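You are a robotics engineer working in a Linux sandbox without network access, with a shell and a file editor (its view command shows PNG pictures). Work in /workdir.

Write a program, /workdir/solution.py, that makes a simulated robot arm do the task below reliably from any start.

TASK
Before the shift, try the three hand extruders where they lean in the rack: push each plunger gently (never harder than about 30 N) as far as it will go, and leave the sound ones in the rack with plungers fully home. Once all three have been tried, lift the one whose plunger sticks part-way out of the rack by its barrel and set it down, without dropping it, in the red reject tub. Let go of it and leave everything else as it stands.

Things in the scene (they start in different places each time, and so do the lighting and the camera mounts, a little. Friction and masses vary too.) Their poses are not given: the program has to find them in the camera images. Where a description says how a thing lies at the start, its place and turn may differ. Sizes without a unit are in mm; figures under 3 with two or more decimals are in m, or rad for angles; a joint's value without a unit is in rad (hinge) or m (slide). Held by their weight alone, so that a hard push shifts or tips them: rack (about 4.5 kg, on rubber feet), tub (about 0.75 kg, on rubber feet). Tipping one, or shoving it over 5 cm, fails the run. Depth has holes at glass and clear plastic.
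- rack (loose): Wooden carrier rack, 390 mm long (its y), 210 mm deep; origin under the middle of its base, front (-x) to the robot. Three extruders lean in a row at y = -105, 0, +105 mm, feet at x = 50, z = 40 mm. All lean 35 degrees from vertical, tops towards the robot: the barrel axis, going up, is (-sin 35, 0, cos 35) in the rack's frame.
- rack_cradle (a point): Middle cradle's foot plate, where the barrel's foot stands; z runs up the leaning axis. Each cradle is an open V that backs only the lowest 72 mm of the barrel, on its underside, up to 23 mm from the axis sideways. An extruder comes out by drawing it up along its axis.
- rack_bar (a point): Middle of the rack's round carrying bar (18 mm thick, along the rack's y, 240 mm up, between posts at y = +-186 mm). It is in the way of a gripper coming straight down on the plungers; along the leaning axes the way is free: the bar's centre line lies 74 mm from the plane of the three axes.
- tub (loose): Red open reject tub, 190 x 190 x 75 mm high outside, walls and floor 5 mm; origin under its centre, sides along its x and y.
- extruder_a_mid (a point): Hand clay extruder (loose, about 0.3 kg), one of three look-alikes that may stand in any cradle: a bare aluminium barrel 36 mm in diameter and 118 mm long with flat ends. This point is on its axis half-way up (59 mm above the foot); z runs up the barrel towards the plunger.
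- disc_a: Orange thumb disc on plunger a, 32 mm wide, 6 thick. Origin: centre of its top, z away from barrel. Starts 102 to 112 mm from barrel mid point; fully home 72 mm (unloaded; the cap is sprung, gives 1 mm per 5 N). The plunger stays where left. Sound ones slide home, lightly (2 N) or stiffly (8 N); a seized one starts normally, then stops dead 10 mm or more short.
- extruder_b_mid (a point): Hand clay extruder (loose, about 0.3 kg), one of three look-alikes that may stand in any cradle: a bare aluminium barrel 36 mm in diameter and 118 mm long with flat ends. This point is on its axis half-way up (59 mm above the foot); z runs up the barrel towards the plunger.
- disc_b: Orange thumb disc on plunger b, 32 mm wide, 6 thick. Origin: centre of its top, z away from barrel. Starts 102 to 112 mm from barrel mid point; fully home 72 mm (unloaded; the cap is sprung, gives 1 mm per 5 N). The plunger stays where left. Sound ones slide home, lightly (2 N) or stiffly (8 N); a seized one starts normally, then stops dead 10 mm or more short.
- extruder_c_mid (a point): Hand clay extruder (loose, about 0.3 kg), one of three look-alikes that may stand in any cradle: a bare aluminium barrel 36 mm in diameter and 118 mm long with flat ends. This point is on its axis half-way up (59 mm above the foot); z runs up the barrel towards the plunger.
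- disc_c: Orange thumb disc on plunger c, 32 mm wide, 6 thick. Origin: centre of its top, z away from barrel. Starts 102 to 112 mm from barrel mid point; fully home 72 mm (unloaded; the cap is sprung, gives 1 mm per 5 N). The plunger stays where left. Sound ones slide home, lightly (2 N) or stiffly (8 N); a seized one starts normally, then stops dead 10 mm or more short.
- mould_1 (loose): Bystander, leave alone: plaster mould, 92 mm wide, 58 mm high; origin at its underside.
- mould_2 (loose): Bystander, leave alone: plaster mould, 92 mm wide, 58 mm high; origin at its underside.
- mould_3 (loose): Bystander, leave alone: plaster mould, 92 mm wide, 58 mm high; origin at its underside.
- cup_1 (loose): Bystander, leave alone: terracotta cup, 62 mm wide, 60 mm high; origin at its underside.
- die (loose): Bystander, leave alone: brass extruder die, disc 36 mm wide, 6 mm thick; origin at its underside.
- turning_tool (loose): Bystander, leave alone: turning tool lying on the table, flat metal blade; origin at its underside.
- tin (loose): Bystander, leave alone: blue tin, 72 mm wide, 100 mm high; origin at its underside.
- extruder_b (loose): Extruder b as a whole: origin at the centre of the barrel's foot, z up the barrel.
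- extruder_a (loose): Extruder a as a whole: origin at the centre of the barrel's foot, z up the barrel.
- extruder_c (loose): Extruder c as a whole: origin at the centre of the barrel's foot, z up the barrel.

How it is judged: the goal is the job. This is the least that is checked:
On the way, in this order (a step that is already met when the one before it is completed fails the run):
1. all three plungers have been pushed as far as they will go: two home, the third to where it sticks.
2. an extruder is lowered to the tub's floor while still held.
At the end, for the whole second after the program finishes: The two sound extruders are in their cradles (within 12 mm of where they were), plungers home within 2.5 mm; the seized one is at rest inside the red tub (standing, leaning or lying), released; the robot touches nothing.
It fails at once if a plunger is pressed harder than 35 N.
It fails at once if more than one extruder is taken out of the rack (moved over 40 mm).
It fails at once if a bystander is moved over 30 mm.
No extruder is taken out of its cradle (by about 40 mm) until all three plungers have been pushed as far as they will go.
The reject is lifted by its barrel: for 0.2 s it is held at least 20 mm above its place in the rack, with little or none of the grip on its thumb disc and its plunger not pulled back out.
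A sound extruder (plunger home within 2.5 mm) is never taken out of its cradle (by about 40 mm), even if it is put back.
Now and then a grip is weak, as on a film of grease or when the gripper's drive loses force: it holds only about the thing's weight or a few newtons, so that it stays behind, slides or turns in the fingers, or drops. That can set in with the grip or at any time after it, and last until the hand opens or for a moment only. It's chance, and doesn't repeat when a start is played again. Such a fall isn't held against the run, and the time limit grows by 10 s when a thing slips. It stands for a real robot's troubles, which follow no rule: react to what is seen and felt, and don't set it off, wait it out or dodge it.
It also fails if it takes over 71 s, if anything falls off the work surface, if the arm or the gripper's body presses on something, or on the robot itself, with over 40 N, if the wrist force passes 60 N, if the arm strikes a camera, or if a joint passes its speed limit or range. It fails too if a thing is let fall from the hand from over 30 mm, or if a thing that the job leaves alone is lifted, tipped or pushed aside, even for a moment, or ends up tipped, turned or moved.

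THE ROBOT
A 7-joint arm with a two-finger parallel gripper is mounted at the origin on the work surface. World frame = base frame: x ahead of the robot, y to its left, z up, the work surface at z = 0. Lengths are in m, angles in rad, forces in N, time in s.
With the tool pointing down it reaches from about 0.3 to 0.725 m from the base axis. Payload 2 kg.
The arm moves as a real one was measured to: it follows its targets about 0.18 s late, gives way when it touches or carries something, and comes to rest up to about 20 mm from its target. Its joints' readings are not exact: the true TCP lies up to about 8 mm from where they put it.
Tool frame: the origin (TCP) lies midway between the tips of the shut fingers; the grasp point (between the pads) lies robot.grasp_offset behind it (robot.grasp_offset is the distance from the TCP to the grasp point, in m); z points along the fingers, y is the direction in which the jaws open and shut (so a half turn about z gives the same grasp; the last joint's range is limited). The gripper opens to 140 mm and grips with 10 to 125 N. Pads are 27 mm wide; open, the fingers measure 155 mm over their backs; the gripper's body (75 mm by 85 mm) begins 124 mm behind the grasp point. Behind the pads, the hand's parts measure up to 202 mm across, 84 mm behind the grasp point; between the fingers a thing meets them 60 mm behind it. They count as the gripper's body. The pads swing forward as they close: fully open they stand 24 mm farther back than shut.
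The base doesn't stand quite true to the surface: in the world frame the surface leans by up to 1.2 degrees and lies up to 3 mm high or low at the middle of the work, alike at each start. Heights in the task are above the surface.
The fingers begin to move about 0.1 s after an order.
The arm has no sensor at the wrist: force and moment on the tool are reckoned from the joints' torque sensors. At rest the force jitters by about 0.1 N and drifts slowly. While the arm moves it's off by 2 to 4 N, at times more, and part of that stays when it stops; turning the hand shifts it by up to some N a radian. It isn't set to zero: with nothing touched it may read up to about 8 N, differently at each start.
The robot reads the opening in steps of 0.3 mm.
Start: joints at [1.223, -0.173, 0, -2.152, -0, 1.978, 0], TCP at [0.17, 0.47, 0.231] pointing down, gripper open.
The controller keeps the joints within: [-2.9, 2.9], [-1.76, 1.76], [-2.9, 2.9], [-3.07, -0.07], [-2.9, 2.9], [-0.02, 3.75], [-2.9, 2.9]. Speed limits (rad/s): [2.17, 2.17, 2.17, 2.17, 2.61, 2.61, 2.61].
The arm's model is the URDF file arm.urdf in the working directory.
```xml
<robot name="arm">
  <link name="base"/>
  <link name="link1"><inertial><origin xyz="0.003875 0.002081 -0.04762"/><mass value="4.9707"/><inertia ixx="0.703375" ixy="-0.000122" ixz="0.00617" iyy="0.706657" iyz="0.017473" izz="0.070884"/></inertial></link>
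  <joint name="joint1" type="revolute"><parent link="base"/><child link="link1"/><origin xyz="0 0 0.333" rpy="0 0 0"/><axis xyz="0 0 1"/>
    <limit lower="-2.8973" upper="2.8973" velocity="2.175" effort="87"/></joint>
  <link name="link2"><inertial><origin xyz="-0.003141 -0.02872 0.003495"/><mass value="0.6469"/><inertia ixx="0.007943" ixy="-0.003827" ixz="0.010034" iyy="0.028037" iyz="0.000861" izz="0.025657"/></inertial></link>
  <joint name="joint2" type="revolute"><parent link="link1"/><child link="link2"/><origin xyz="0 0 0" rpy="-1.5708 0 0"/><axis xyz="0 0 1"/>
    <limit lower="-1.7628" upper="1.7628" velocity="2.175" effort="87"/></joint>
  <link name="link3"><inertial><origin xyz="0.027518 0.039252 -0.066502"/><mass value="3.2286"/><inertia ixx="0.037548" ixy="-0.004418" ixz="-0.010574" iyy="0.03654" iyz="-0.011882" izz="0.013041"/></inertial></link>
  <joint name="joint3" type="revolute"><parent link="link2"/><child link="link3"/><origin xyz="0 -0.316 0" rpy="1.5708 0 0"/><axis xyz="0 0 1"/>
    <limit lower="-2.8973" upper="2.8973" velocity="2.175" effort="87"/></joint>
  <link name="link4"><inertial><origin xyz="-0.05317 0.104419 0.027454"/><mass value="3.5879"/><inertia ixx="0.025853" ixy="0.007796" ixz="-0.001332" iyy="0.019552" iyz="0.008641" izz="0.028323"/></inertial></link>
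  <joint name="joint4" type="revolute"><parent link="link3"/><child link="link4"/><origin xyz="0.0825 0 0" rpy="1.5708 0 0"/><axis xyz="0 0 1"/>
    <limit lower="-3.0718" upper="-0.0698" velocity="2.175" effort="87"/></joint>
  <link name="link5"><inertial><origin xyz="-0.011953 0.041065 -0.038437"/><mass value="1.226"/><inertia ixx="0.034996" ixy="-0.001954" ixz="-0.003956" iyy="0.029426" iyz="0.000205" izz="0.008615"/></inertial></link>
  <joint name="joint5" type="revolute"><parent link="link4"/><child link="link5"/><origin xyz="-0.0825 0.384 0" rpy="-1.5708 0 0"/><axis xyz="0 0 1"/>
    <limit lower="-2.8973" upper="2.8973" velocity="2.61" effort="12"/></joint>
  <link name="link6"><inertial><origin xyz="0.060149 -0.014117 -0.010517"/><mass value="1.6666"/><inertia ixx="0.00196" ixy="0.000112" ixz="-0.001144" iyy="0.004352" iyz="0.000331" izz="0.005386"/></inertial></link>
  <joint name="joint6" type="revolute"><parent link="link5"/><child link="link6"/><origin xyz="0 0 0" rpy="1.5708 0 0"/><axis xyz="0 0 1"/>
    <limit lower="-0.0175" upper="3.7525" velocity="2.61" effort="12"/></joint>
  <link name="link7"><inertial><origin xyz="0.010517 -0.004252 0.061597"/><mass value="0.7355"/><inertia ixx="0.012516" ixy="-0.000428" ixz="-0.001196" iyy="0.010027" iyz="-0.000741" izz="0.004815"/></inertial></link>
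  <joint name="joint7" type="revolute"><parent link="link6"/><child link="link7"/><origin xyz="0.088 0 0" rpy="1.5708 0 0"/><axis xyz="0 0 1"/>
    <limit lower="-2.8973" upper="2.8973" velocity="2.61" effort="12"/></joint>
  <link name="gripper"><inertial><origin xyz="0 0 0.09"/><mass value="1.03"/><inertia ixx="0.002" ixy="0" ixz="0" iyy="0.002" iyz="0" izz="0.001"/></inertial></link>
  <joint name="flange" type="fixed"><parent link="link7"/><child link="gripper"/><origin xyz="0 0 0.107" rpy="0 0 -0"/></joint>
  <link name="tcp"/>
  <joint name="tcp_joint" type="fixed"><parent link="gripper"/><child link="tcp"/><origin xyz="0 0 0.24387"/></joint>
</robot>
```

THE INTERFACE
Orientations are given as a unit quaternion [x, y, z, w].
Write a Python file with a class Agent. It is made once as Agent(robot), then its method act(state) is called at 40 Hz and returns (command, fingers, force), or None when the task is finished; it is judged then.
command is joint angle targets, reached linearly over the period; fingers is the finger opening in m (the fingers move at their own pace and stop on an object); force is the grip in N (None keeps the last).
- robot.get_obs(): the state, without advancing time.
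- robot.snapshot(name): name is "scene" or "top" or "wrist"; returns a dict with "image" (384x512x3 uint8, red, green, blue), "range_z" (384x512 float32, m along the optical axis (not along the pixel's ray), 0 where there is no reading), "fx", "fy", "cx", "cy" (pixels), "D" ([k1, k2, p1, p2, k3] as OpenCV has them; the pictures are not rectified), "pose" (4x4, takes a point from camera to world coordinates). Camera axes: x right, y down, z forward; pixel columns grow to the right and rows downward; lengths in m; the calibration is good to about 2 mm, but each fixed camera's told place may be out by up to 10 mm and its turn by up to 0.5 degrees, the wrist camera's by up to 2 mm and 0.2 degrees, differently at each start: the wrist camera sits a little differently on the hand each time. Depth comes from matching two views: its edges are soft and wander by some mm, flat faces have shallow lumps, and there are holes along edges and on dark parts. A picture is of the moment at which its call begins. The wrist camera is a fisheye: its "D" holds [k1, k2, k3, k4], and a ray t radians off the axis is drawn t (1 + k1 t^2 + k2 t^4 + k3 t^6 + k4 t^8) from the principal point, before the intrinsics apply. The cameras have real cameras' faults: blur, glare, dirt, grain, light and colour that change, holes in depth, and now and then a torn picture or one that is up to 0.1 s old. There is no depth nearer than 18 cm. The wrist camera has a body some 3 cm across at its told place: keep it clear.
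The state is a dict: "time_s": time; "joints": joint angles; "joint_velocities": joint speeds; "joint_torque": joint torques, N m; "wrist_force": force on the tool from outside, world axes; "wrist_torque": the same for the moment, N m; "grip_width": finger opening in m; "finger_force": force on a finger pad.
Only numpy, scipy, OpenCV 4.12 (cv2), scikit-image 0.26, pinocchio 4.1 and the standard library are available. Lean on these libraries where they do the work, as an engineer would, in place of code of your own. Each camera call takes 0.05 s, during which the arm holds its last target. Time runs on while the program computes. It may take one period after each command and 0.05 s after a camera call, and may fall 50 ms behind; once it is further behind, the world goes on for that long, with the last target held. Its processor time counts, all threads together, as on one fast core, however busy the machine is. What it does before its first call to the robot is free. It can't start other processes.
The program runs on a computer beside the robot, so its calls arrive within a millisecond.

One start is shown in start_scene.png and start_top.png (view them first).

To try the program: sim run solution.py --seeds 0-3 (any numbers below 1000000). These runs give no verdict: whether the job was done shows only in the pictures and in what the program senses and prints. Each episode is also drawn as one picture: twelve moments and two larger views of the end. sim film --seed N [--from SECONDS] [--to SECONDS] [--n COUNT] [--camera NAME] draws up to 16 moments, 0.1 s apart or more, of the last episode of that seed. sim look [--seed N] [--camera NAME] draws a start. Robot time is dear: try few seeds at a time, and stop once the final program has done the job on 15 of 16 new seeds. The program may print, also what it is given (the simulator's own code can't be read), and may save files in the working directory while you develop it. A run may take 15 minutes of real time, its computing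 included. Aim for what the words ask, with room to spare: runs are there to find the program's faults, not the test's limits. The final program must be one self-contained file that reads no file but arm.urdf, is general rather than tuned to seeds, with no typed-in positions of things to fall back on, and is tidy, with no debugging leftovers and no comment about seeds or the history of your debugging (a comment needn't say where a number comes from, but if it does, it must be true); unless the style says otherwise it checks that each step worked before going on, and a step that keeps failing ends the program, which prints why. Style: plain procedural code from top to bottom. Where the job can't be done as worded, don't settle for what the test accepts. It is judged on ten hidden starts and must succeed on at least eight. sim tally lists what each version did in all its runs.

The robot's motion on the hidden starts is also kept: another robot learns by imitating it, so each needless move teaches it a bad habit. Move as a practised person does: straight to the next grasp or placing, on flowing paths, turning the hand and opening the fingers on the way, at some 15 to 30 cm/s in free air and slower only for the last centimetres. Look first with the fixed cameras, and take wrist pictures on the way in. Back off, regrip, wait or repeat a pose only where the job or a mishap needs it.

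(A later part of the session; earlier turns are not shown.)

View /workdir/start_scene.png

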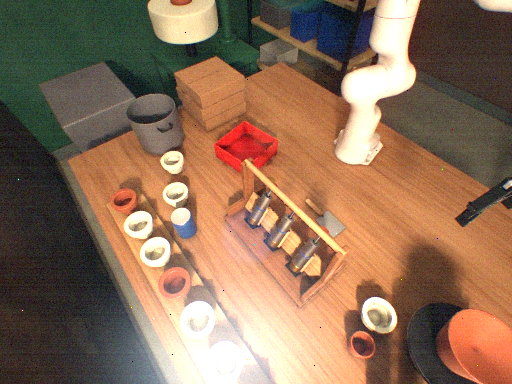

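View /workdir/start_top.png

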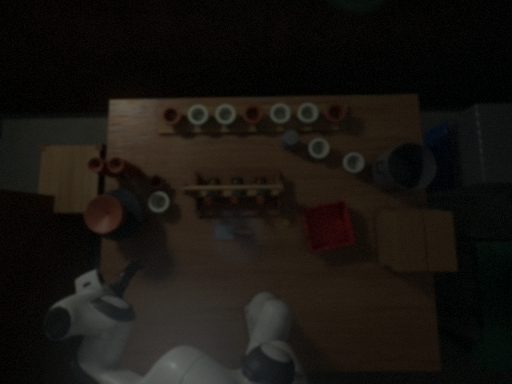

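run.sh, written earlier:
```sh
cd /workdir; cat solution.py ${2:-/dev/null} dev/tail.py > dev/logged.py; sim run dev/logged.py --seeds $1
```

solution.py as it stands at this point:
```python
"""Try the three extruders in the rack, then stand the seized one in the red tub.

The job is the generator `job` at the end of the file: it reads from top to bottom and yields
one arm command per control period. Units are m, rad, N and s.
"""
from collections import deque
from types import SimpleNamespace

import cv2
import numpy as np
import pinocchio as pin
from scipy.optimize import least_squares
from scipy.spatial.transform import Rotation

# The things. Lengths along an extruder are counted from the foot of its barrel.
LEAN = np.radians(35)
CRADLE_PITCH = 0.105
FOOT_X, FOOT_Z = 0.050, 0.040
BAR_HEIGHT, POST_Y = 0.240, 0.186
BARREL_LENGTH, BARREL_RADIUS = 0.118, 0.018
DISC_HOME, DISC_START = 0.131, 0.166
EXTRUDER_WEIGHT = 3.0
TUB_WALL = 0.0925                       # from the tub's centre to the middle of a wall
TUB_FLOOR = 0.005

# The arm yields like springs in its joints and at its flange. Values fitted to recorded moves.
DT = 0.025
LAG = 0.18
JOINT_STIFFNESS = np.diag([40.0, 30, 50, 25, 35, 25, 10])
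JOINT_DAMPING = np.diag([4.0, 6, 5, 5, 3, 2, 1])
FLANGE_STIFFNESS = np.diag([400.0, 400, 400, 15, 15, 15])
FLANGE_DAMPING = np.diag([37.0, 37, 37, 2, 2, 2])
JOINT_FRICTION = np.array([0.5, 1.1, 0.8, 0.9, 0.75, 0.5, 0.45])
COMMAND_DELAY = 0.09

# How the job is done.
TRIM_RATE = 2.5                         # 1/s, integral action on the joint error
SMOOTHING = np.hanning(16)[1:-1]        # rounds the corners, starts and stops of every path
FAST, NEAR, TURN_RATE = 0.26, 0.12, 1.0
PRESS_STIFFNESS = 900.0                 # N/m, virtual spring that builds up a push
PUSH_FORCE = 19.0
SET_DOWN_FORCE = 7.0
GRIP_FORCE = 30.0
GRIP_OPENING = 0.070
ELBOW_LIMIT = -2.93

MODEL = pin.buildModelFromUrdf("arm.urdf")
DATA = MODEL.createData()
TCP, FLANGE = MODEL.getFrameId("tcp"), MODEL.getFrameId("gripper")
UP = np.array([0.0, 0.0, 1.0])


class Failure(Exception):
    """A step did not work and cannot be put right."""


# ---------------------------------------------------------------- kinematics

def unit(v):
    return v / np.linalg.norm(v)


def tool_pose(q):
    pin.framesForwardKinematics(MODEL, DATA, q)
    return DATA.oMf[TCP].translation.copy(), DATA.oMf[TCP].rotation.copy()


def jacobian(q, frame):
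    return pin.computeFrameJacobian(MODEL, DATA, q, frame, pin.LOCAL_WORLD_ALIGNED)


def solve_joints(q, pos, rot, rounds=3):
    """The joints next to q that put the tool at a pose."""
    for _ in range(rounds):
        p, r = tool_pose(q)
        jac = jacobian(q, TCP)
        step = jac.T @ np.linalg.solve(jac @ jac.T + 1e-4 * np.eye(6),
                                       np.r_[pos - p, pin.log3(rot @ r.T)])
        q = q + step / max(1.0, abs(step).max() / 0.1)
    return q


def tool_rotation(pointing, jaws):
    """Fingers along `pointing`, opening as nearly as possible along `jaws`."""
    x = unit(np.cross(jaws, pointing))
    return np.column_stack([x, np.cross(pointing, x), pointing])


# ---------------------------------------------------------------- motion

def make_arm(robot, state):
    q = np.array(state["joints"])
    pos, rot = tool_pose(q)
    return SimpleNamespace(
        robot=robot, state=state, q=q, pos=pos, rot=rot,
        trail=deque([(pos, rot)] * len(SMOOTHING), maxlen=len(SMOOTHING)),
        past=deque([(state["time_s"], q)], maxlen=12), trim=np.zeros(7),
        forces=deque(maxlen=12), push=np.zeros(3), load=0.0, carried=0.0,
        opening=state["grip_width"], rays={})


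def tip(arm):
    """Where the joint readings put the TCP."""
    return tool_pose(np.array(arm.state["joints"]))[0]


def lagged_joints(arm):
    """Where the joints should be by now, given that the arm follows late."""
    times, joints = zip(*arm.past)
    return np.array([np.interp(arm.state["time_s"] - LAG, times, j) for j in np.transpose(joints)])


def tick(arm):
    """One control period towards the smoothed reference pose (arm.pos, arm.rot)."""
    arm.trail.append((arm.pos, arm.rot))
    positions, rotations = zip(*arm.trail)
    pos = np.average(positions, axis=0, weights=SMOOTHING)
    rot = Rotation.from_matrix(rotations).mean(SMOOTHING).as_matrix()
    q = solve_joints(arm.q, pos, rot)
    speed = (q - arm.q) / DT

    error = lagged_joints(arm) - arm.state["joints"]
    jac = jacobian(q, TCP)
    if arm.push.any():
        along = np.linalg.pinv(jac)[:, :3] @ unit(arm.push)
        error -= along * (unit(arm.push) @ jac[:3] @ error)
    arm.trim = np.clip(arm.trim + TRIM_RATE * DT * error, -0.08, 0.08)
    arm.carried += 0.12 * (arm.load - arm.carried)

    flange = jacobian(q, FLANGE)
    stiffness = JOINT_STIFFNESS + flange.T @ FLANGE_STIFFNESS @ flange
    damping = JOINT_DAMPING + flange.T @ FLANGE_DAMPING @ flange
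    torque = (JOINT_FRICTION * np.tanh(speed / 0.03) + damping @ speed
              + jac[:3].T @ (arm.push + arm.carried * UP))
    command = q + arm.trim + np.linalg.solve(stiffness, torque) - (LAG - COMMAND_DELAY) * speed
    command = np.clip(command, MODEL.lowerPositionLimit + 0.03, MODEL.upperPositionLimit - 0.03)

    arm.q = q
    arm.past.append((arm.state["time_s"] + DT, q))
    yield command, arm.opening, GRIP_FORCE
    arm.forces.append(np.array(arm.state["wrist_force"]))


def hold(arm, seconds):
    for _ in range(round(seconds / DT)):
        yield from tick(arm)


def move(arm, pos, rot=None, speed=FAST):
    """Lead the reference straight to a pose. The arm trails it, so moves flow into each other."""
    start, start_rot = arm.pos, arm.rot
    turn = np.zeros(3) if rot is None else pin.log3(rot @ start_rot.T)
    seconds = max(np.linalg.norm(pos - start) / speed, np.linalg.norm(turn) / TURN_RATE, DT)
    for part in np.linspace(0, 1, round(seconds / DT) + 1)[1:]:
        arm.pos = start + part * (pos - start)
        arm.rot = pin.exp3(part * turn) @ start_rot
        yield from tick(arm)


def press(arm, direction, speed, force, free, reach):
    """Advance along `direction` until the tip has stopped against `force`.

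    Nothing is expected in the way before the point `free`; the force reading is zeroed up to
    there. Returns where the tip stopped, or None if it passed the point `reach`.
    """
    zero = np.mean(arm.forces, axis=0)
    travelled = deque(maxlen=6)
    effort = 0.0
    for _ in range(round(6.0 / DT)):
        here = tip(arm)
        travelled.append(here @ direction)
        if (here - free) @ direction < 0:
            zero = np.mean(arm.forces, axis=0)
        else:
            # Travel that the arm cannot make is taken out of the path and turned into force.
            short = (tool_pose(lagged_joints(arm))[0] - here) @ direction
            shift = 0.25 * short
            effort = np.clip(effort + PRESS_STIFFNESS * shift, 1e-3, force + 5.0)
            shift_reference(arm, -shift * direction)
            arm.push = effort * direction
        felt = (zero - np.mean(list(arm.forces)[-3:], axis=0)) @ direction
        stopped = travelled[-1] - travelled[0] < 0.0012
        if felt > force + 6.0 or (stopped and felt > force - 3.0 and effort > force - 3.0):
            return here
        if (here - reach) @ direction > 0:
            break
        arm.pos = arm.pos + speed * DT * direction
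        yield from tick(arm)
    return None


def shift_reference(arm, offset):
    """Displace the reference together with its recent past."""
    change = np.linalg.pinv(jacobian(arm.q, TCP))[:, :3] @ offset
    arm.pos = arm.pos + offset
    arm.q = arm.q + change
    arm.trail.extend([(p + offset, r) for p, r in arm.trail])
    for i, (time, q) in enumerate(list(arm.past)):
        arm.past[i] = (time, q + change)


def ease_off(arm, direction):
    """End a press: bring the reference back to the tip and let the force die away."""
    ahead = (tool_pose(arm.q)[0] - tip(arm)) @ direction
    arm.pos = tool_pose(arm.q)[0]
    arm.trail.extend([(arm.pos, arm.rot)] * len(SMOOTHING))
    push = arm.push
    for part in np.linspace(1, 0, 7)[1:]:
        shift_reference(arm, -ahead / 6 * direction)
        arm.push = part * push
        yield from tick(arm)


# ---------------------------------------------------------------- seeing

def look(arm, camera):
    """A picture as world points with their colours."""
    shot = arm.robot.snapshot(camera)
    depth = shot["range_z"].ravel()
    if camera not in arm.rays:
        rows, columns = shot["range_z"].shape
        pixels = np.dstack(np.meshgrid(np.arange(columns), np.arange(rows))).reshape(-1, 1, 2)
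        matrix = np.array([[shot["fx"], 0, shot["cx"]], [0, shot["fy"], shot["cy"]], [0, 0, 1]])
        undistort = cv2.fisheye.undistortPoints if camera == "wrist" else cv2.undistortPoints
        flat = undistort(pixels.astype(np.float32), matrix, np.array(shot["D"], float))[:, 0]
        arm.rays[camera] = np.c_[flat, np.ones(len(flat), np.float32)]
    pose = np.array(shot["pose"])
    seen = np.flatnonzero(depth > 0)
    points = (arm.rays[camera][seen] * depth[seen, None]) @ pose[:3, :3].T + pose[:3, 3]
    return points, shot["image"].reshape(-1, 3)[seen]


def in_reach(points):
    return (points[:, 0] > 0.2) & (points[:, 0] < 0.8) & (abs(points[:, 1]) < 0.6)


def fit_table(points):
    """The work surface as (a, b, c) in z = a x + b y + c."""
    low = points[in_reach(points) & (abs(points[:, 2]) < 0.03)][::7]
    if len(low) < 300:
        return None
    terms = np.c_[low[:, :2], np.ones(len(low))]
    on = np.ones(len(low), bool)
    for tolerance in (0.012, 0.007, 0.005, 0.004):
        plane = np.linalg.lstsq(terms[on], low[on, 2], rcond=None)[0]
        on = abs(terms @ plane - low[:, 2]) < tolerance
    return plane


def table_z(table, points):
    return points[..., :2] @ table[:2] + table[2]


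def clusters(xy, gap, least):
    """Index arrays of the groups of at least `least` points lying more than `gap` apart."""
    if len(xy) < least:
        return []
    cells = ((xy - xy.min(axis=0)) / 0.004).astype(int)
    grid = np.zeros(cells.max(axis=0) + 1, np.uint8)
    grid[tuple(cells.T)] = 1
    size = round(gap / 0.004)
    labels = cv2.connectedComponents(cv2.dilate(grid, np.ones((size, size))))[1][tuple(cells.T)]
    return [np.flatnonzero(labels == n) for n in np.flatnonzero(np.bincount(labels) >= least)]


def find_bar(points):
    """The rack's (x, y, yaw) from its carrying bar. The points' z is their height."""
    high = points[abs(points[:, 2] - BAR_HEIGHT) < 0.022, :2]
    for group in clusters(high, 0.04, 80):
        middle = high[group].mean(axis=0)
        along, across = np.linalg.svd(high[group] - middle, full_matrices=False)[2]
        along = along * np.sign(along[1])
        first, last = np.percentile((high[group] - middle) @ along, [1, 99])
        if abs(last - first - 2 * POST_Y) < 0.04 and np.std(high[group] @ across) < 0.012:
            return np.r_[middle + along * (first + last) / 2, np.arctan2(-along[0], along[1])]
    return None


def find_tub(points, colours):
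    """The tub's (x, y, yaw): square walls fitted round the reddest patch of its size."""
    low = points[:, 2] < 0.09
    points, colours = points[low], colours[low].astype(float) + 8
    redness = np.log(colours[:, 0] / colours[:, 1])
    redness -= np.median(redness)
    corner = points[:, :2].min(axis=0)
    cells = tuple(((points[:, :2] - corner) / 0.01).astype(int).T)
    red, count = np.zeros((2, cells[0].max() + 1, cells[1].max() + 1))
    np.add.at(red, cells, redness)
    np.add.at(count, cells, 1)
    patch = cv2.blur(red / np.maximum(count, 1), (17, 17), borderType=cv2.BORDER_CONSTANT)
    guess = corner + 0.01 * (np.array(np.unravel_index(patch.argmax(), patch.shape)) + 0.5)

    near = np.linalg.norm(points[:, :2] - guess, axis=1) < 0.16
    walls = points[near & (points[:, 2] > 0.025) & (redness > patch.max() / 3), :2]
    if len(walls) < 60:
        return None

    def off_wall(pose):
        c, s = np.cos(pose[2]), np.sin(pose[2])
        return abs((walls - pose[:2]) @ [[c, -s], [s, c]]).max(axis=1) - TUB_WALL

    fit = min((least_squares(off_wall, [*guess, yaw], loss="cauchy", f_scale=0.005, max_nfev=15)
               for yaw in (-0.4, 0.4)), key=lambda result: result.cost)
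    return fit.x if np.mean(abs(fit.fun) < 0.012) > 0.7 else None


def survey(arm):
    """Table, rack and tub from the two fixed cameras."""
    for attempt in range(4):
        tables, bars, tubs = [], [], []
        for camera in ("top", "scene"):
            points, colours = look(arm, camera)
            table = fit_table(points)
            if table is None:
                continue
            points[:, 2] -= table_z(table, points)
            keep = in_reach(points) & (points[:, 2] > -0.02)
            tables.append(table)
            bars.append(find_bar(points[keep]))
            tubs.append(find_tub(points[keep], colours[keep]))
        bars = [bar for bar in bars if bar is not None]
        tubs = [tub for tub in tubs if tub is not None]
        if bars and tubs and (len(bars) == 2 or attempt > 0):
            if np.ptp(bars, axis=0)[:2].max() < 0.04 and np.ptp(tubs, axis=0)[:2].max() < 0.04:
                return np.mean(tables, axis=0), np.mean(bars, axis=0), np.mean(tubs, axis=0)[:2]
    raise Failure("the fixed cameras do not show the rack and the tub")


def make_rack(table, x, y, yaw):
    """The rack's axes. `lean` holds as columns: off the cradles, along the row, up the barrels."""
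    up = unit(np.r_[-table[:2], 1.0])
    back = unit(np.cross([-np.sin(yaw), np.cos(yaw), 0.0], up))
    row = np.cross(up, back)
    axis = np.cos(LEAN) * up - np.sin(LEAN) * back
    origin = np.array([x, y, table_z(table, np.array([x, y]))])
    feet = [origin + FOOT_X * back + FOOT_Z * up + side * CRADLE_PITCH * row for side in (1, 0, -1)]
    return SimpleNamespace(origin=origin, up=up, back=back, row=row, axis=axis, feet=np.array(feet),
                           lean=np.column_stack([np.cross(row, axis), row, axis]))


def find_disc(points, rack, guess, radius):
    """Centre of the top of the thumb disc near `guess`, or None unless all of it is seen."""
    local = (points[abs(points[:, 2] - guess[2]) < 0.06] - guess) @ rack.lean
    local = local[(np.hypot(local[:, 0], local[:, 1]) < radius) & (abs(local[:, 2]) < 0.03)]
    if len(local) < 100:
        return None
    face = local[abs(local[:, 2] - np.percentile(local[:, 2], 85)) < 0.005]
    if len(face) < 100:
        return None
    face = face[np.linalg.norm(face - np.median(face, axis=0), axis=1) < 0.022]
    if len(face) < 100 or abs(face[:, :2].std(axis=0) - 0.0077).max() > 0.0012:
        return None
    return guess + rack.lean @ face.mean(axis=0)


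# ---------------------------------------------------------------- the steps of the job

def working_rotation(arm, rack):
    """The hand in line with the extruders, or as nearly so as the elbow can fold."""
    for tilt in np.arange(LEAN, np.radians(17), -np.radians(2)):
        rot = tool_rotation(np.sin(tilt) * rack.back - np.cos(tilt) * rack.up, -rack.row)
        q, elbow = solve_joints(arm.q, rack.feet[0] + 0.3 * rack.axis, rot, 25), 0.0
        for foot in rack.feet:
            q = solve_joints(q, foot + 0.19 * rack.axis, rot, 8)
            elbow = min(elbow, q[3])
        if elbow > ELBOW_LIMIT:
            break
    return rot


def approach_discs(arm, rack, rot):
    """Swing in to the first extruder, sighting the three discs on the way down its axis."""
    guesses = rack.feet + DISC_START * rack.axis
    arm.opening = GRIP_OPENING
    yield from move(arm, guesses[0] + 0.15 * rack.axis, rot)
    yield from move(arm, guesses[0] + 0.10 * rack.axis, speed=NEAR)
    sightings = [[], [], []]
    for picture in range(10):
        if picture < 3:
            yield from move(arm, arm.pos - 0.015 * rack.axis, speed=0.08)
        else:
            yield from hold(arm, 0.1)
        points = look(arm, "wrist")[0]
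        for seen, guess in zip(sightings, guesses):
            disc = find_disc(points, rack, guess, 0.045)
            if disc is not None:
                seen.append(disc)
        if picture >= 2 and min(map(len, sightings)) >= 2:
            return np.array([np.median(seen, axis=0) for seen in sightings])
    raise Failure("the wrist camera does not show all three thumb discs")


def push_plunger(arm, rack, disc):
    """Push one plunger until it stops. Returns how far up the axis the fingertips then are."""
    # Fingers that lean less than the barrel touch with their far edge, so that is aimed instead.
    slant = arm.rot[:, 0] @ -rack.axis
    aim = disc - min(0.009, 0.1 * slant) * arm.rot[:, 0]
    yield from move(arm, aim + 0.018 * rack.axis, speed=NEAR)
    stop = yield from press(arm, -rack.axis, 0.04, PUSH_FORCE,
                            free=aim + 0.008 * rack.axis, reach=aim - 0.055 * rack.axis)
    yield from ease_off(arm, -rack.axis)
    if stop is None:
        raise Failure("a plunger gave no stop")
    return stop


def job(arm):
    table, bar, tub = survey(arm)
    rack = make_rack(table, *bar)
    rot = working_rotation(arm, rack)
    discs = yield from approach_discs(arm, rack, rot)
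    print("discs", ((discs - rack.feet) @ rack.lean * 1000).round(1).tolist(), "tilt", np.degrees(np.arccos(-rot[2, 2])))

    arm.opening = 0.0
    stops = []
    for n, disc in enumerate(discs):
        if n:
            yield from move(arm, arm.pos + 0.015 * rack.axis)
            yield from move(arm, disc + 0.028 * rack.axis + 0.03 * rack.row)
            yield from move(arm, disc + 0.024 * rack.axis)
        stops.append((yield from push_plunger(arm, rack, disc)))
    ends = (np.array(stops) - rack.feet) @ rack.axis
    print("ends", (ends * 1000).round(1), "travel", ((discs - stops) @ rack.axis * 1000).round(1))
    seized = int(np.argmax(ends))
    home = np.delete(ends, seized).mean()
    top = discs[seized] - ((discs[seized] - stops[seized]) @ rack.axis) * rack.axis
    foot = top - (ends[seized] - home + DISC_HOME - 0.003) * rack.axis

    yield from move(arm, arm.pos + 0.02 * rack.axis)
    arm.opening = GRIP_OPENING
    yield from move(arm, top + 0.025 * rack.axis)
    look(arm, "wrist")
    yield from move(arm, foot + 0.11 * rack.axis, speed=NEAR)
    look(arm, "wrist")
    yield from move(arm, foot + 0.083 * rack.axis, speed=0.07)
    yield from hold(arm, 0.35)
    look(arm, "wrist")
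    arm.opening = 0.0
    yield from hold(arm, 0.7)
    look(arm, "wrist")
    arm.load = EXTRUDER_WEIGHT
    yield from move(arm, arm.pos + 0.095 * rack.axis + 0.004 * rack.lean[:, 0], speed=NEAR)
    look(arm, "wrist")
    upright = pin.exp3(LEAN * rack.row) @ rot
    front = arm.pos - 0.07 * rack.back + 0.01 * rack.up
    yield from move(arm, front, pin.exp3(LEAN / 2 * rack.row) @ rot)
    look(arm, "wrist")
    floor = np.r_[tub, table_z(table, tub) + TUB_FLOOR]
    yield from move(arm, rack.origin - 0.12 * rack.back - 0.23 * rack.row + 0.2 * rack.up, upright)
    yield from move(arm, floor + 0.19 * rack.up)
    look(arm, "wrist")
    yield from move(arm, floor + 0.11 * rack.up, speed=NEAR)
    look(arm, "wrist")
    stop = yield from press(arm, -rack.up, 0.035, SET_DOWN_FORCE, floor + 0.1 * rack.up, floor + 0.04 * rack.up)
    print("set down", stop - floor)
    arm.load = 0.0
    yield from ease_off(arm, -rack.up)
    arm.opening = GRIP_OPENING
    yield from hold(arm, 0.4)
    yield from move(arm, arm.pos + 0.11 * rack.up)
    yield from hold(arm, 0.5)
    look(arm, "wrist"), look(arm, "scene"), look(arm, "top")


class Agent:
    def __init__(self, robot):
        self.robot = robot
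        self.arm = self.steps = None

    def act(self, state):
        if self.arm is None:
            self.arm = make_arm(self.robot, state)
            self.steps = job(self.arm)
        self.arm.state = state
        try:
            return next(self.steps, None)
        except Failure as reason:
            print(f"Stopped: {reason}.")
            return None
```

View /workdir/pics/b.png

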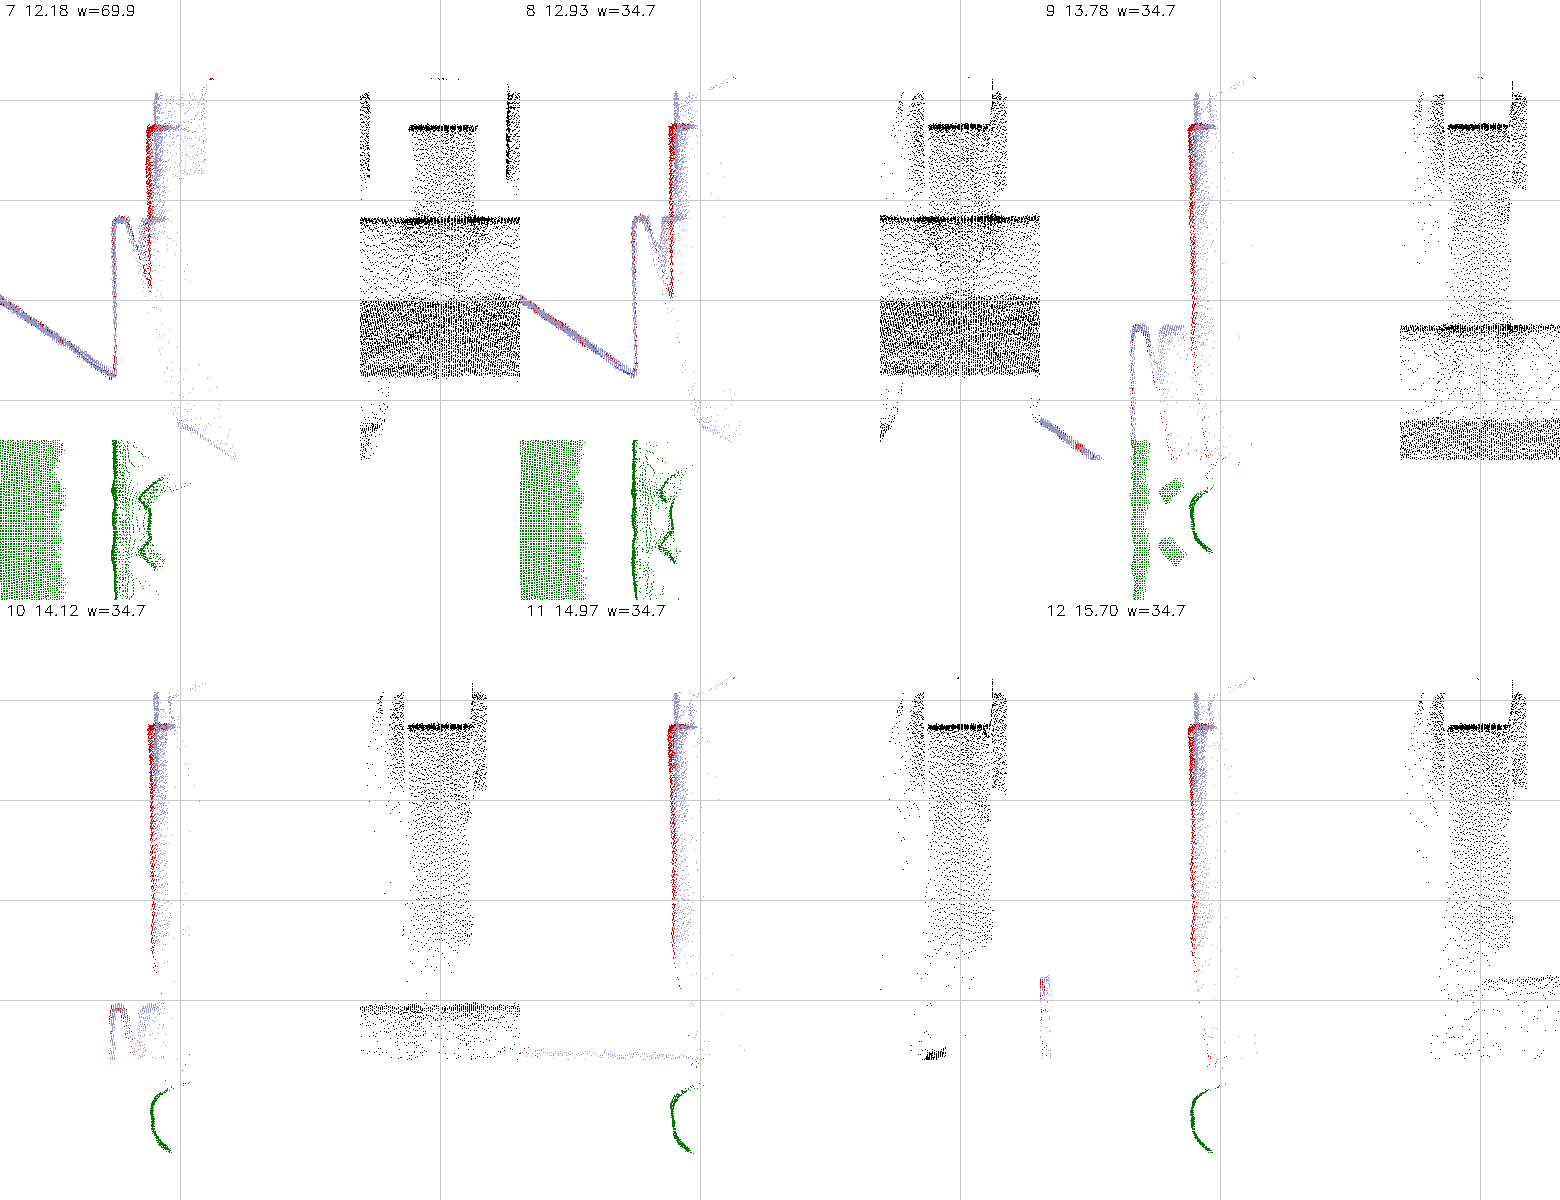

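```bash
cd /workdir; cat > dev/ed1.py <<'E'
s=open('solution.py').read()
def between(a,b,new):
    global s
    i=s.index(a); j=s.index(b,i); s=s[:i]+new+s[j:]
s=s.replace("LAG = 0.18\n","").replace("COMMAND_DELAY = 0.09","DELAY = 0.08                            # what is left of the lag once tick() has allowed for these")
s=s.replace("PRESS_STIFFNESS = 900.0                 # N/m, virtual spring that builds up a push\n","")
s=s.replace("PUSH_FORCE = 19.0\nSET_DOWN_FORCE = 7.0","PUSH_FORCE = 16.0\nSET_DOWN_FORCE = 5.0").replace("np.hanning(16)","np.hanning(18)").replace("TRIM_RATE = 2.5 ","TRIM_RATE = 3.0 ")
s=s.replace('''cannot be put right."""
''','''cannot be put right."""


class Slip(Exception):
    """The extruder is not in the fingers as it should be."""
''')
between("def make_arm","def hold(",'''def make_arm(robot, state):
    q = np.array(state["joints"])
    pos, rot = tool_pose(q)
    return SimpleNamespace(
        robot=robot, state=state, pos=pos, rot=rot, opening=state["grip_width"],
        trail=deque([(pos, rot)] * len(SMOOTHING), maxlen=len(SMOOTHING)),
        q=q, speed=np.zeros(7), trim=np.zeros(7), past=deque([(state["time_s"], q)], maxlen=8),
        forces=deque(maxlen=10), push=np.zeros(3), load=0.0, carried=0.0, least_width=None,
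        rays={}, mount=None)


def tip(arm):
    """Where the joint readings put the TCP."""
    return tool_pose(np.array(arm.state["joints"]))[0]


def due_joints(arm):
    """Where the joints should be by now, given that the arm follows late."""
    times, joints = zip(*arm.past)
    now = arm.state["time_s"] - DELAY
    return np.array([np.interp(now, times, joint) for joint in np.transpose(joints)])


def tick(arm):
    """One control period towards the smoothed reference pose (arm.pos, arm.rot)."""
    arm.trail.append((arm.pos, arm.rot))
    positions, rotations = zip(*arm.trail)
    q = solve_joints(arm.q, np.average(positions, axis=0, weights=SMOOTHING),
                     Rotation.from_matrix(rotations).mean(SMOOTHING).as_matrix())
    speed = (q - arm.q) / DT
    tool, flange = jacobian(q, TCP), jacobian(q, FLANGE)
    compliance = np.linalg.inv(JOINT_STIFFNESS + flange.T @ FLANGE_STIFFNESS @ flange)

    # Lead the target by as much as inertia, damping, friction and the load hold the arm back.
    arm.carried += 0.12 * (arm.load - arm.carried)
    lead = compliance @ (pin.crba(MODEL, DATA, q) @ (speed - arm.speed) / DT
                         + (JOINT_DAMPING + flange.T @ FLANGE_DAMPING @ flange) @ speed
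                         + JOINT_FRICTION * np.tanh(speed / 0.03)
                         + tool[:3].T @ (arm.carried * UP))
    error = due_joints(arm) - arm.state["joints"]
    if arm.push.any():
        # Give way along the push only; left alone, the fingertips would also be bent aside.
        direction = unit(arm.push)
        along = np.outer(np.linalg.pinv(tool)[:, :3] @ direction, direction @ tool[:3])
        bend = compliance @ tool[:3].T @ arm.push
        lead += bend - along @ bend
        error -= along @ error
    arm.trim = np.clip(arm.trim + TRIM_RATE * DT * error, -0.06, 0.06)

    arm.q, arm.speed = q, speed
    arm.past.append((arm.state["time_s"] + DT, q))
    yield (np.clip(q + lead + arm.trim, MODEL.lowerPositionLimit + 0.03,
                   MODEL.upperPositionLimit - 0.03), arm.opening, GRIP_FORCE)
    arm.forces.append(np.array(arm.state["wrist_force"]))
    if arm.least_width and arm.state["grip_width"] < arm.least_width:
        arm.least_width = None
        raise Slip


''')
between("def press(","# ---------------------------------------------------------------- seeing",'''def press(arm, direction, speed, force, free, reach, back):
    """Advance along `direction` until the tip has stopped against `force`, then ease off.

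    The force reading is zeroed up to the point `free`, before which nothing is in the way.
    Returns where the tip stopped, or None if it passed the point `reach`. The reference is left
    `back` short of the tip.
    """
    zero = np.mean(arm.forces, axis=0)
    travelled = deque(maxlen=5)

    def feel():
        felt = (zero - np.mean(list(arm.forces)[-3:], axis=0)) @ direction
        arm.push = max(felt, 0.01) * direction
        return felt

    stop = None
    while stop is None and (tip(arm) - reach) @ direction < 0:
        if (tip(arm) - free) @ direction < 0:
            zero = np.mean(arm.forces, axis=0)
        arm.pos = arm.pos + speed * DT * direction
        yield from tick(arm)
        travelled.append(tip(arm) @ direction)
        felt = feel()
        stalled = len(travelled) == 5 and travelled[-1] - travelled[0] < 0.4 * speed * 4 * DT
        if felt > force + 5 or (stalled and felt > force) or (arm.pos - tip(arm)) @ direction > 0.05:
            stop = tip(arm)
    arm.pos = arm.pos - ((arm.pos - tip(arm)) @ direction + back) * direction
    for _ in range(10):
        yield from tick(arm)
        feel()
    arm.push = np.zeros(3)
    return stop


''')
s=s.replace('''def look(arm, camera):
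    """A picture as world points with their colours."""''','''def look(arm, camera, in_hand=False):
    """A picture as points, in the world or in the tool's frame, with their colours."""''')
s=s.replace('''    pose = np.array(shot["pose"])
''','''    pose = np.array(shot["pose"])
    if camera == "wrist" and arm.mount is None:
        pos, rot = tool_pose(np.array(arm.state["joints"]))
        arm.mount = pin.SE3(rot, pos).inverse().homogeneous @ pose
    if in_hand:
        pose = arm.mount
''')
s=s.replace('''    """Table, rack and tub from the two fixed cameras."""
''','''    """Table, rack and tub from the two fixed cameras."""
    look(arm, "wrist")                  # while the arm is still, to note how this camera is mounted
''')
s=s.replace('''# ---------------------------------------------------------------- the steps of the job
''','''def find_held(arm):
    """The held barrel's (foot, axis) in the tool's frame, or None if its side is not seen."""
    points = look(arm, "wrist", in_hand=True)[0]
    strip = points[abs(points[:, 1]) < 0.008][:, [0, 2]]
    strip = strip[np.linalg.norm(strip - [0, -0.02], axis=1) < 0.075]
    best = np.zeros(len(strip), bool)
    for angle in np.radians(np.arange(-50, 16, 2.0)):
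        offsets = (strip - [0, -0.02]) @ [np.cos(angle), -np.sin(angle)] + BARREL_RADIUS
        counts, edges = np.histogram(offsets, np.arange(-0.016, 0.017, 0.002))
        on = abs(offsets - edges[1 + np.argmax(counts[1:] + counts[:-1])]) < 0.002
        best = max(best, on, key=np.sum)
    if best.sum() < 80:
        return None
    middle = strip[best].mean(axis=0)
    down = np.linalg.svd(strip[best] - middle, full_matrices=False)[2][0]
    down = down * np.sign(down[1])
    first, last = np.percentile((strip[best] - middle) @ down, [3, 97])
    if last - first < 0.025:
        return None
    foot = middle + (first + BARREL_LENGTH) * down + BARREL_RADIUS * np.array([down[1], -down[0]])
    return np.array([foot[0], 0, foot[1]]), np.array([-down[0], 0, -down[1]])


# ---------------------------------------------------------------- the steps of the job
''')
s=s.replace("reach=aim - 0.055 * rack.axis)\n    yield from ease_off(arm, -rack.axis)","reach=aim - 0.055 * rack.axis, back=0.015)").replace("-rack.axis, 0.04, PUSH","-rack.axis, 0.035, PUSH")
s=s.replace("            yield from move(arm, arm.pos + 0.015 * rack.axis)\n","")
between("    yield from move(arm, arm.pos + 0.02 * rack.axis)","class Agent",'''    def see(tag):
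        h = find_held(arm)
        print(tag, round(arm.state["time_s"], 2), round(arm.state["grip_width"], 4), round(arm.state["finger_force"], 1), h and (h[0].round(4), np.degrees(np.arctan2(h[1][0], -h[1][2])).round(1)))
    arm.opening = GRIP_OPENING
    if seized != 2:
        yield from move(arm, arm.pos + 0.02 * rack.axis)
    yield from move(arm, top + 0.025 * rack.axis)
    yield from move(arm, foot + 0.10 * rack.axis, speed=NEAR)
    yield from move(arm, foot + 0.083 * rack.axis, speed=0.07)
    yield from hold(arm, 0.3)
    arm.opening = 0.0
    yield from hold(arm, 0.35)
    see("grip")
    arm.load = EXTRUDER_WEIGHT
    yield from move(arm, arm.pos + 0.06 * rack.axis + 0.003 * rack.lean[:, 0], speed=NEAR)
    see("mid")
    yield from move(arm, arm.pos + 0.04 * rack.axis, speed=NEAR)
    upright = tool_rotation(-rack.up, -rack.row)
    front = arm.pos - 0.07 * rack.back + 0.01 * rack.up
    yield from move(arm, front, pin.exp3(LEAN / 2 * rack.row) @ rot)
    floor = np.r_[tub, table_z(table, tub) + TUB_FLOOR]
    yield from move(arm, rack.origin - 0.12 * rack.back - 0.23 * rack.row + 0.2 * rack.up, upright)
    see("via")
    yield from move(arm, floor + 0.19 * rack.up)
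    yield from move(arm, floor + 0.11 * rack.up, speed=NEAR)
    see("tub")
    stop = yield from press(arm, -rack.up, 0.03, SET_DOWN_FORCE, floor + 0.1 * rack.up, floor + 0.06 * rack.up, 0.0)
    print("set down", stop is not None and stop - floor, arm.state["grip_width"])
    arm.load = 0.0
    arm.opening = GRIP_OPENING
    yield from hold(arm, 0.2)
    yield from move(arm, arm.pos + 0.11 * rack.up)
    yield from hold(arm, 0.5)
    look(arm, "wrist"), look(arm, "scene"), look(arm, "top")


''')
open('solution.py','w').write(s)
E
python dev/ed1.py; sed -i 's/lagged_joints/due_joints/; s/f=s.pics\[0\]/f=s.pics[1]/' dev/tail.py; python -c "
import pinocchio as p,numpy as np
m=p.buildModelFromUrdf('arm.urdf');d=m.createData();M=p.crba(m,d,np.ones(7));print(abs(M-M.T).max())"; bash dev/run.sh 1-3
```

```text
0.0
seed 1: ran (21.1 s)
  peaks (forces smoothed over 0.04 s; joint_speed as a share of its limit): {'wrist_N': 20.65, 'joint_speed': 0.89}
  printed:
    discs [[6.6, -8.2, 172.1], [8.2, -7.8, 170.8], [8.9, -7.9, 171.2]] tilt 28.63936845509704
    ends [145.7 133.2 131.8] travel [26.3 37.6 39.4]
    grip 13.45 0.0344 32.8 (array([-0.0337,  0.    ,  0.0858]), np.float64(14.8))
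    mid 14.0 0.0344 32.3 (array([0.005 , 0.    , 0.0836]), np.float64(-4.0))
    via 15.93 0.0344 32.3 (array([0.0052, 0.    , 0.0837]), np.float64(-4.1))
    tub 17.15 0.0344 32.3 (array([0.0053, 0.    , 0.0837]), np.float64(-4.1))
    set down [3.13088082e-03 5.41074110e-05 9.32214822e-02] 0.034438
    log 62403
seed 2: ran (21.0 s)
  peaks (forces smoothed over 0.04 s; joint_speed as a share of its limit): {'wrist_N': 19.62, 'joint_speed': 0.68}
  printed:
    discs [[4.9, -1.8, 170.4], [5.0, -1.2, 170.8], [3.9, -1.6, 165.8]] tilt 30.798903812772206
    ends [145.4 134.3 134.6] travel [25.  36.5 31.2]
    grip 13.18 0.0344 29.7 (array([0.0028, 0.    , 0.0858]), np.float64(-3.5))
    mid 13.72 0.0344 29.6 (array([0.0039, 0.    , 0.0854]), np.float64(-4.1))
    via 15.68 0.0344 29.6 (array([0.0029, 0.    , 0.0859]), np.float64(-3.6))
    tub 17.23 0.0344 29.6 (array([0.0014, 0.    , 0.086 ]), np.float64(-2.1))
    set down [ 0.00241284 -0.00052548  0.09345426] 0.034438
    log 02158
seed 3: ran (19.17 s)
  peaks (forces smoothed over 0.04 s; joint_speed as a share of its limit): {'wrist_N': 20.31, 'joint_speed': 0.89}
  printed:
    discs [[4.1, 0.1, 169.4], [2.9, 0.5, 166.4], [1.1, 1.2, 173.7]] tilt 24.68638306021984
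    ends [131.4 131.6 143.8] travel [38.1 34.7 29.9]
    grip 12.28 0.0344 30.7 (array([-0.024 ,  0.    ,  0.0885]), np.float64(9.1))
    mid 12.82 0.0344 30.0 (array([-0.0093,  0.    ,  0.0846]), np.float64(1.7))
    via 13.97 0.0344 30.0 (array([-0.0013,  0.    ,  0.0814]), np.float64(-2.5))
    tub 15.55 0.0344 30.0 (array([0.0094, 0.    , 0.0768]), np.float64(-8.1))
    set down [ 0.00173875 -0.00166073  0.08920299] 0.034438
    log 50595
seed 1 drawn, picture: /workdir/pics/film_18_1.png
seed 2 drawn, picture: /workdir/pics/film_18_2.png
seed 3 drawn, picture: /workdir/pics/film_18_3.png
3 run
```

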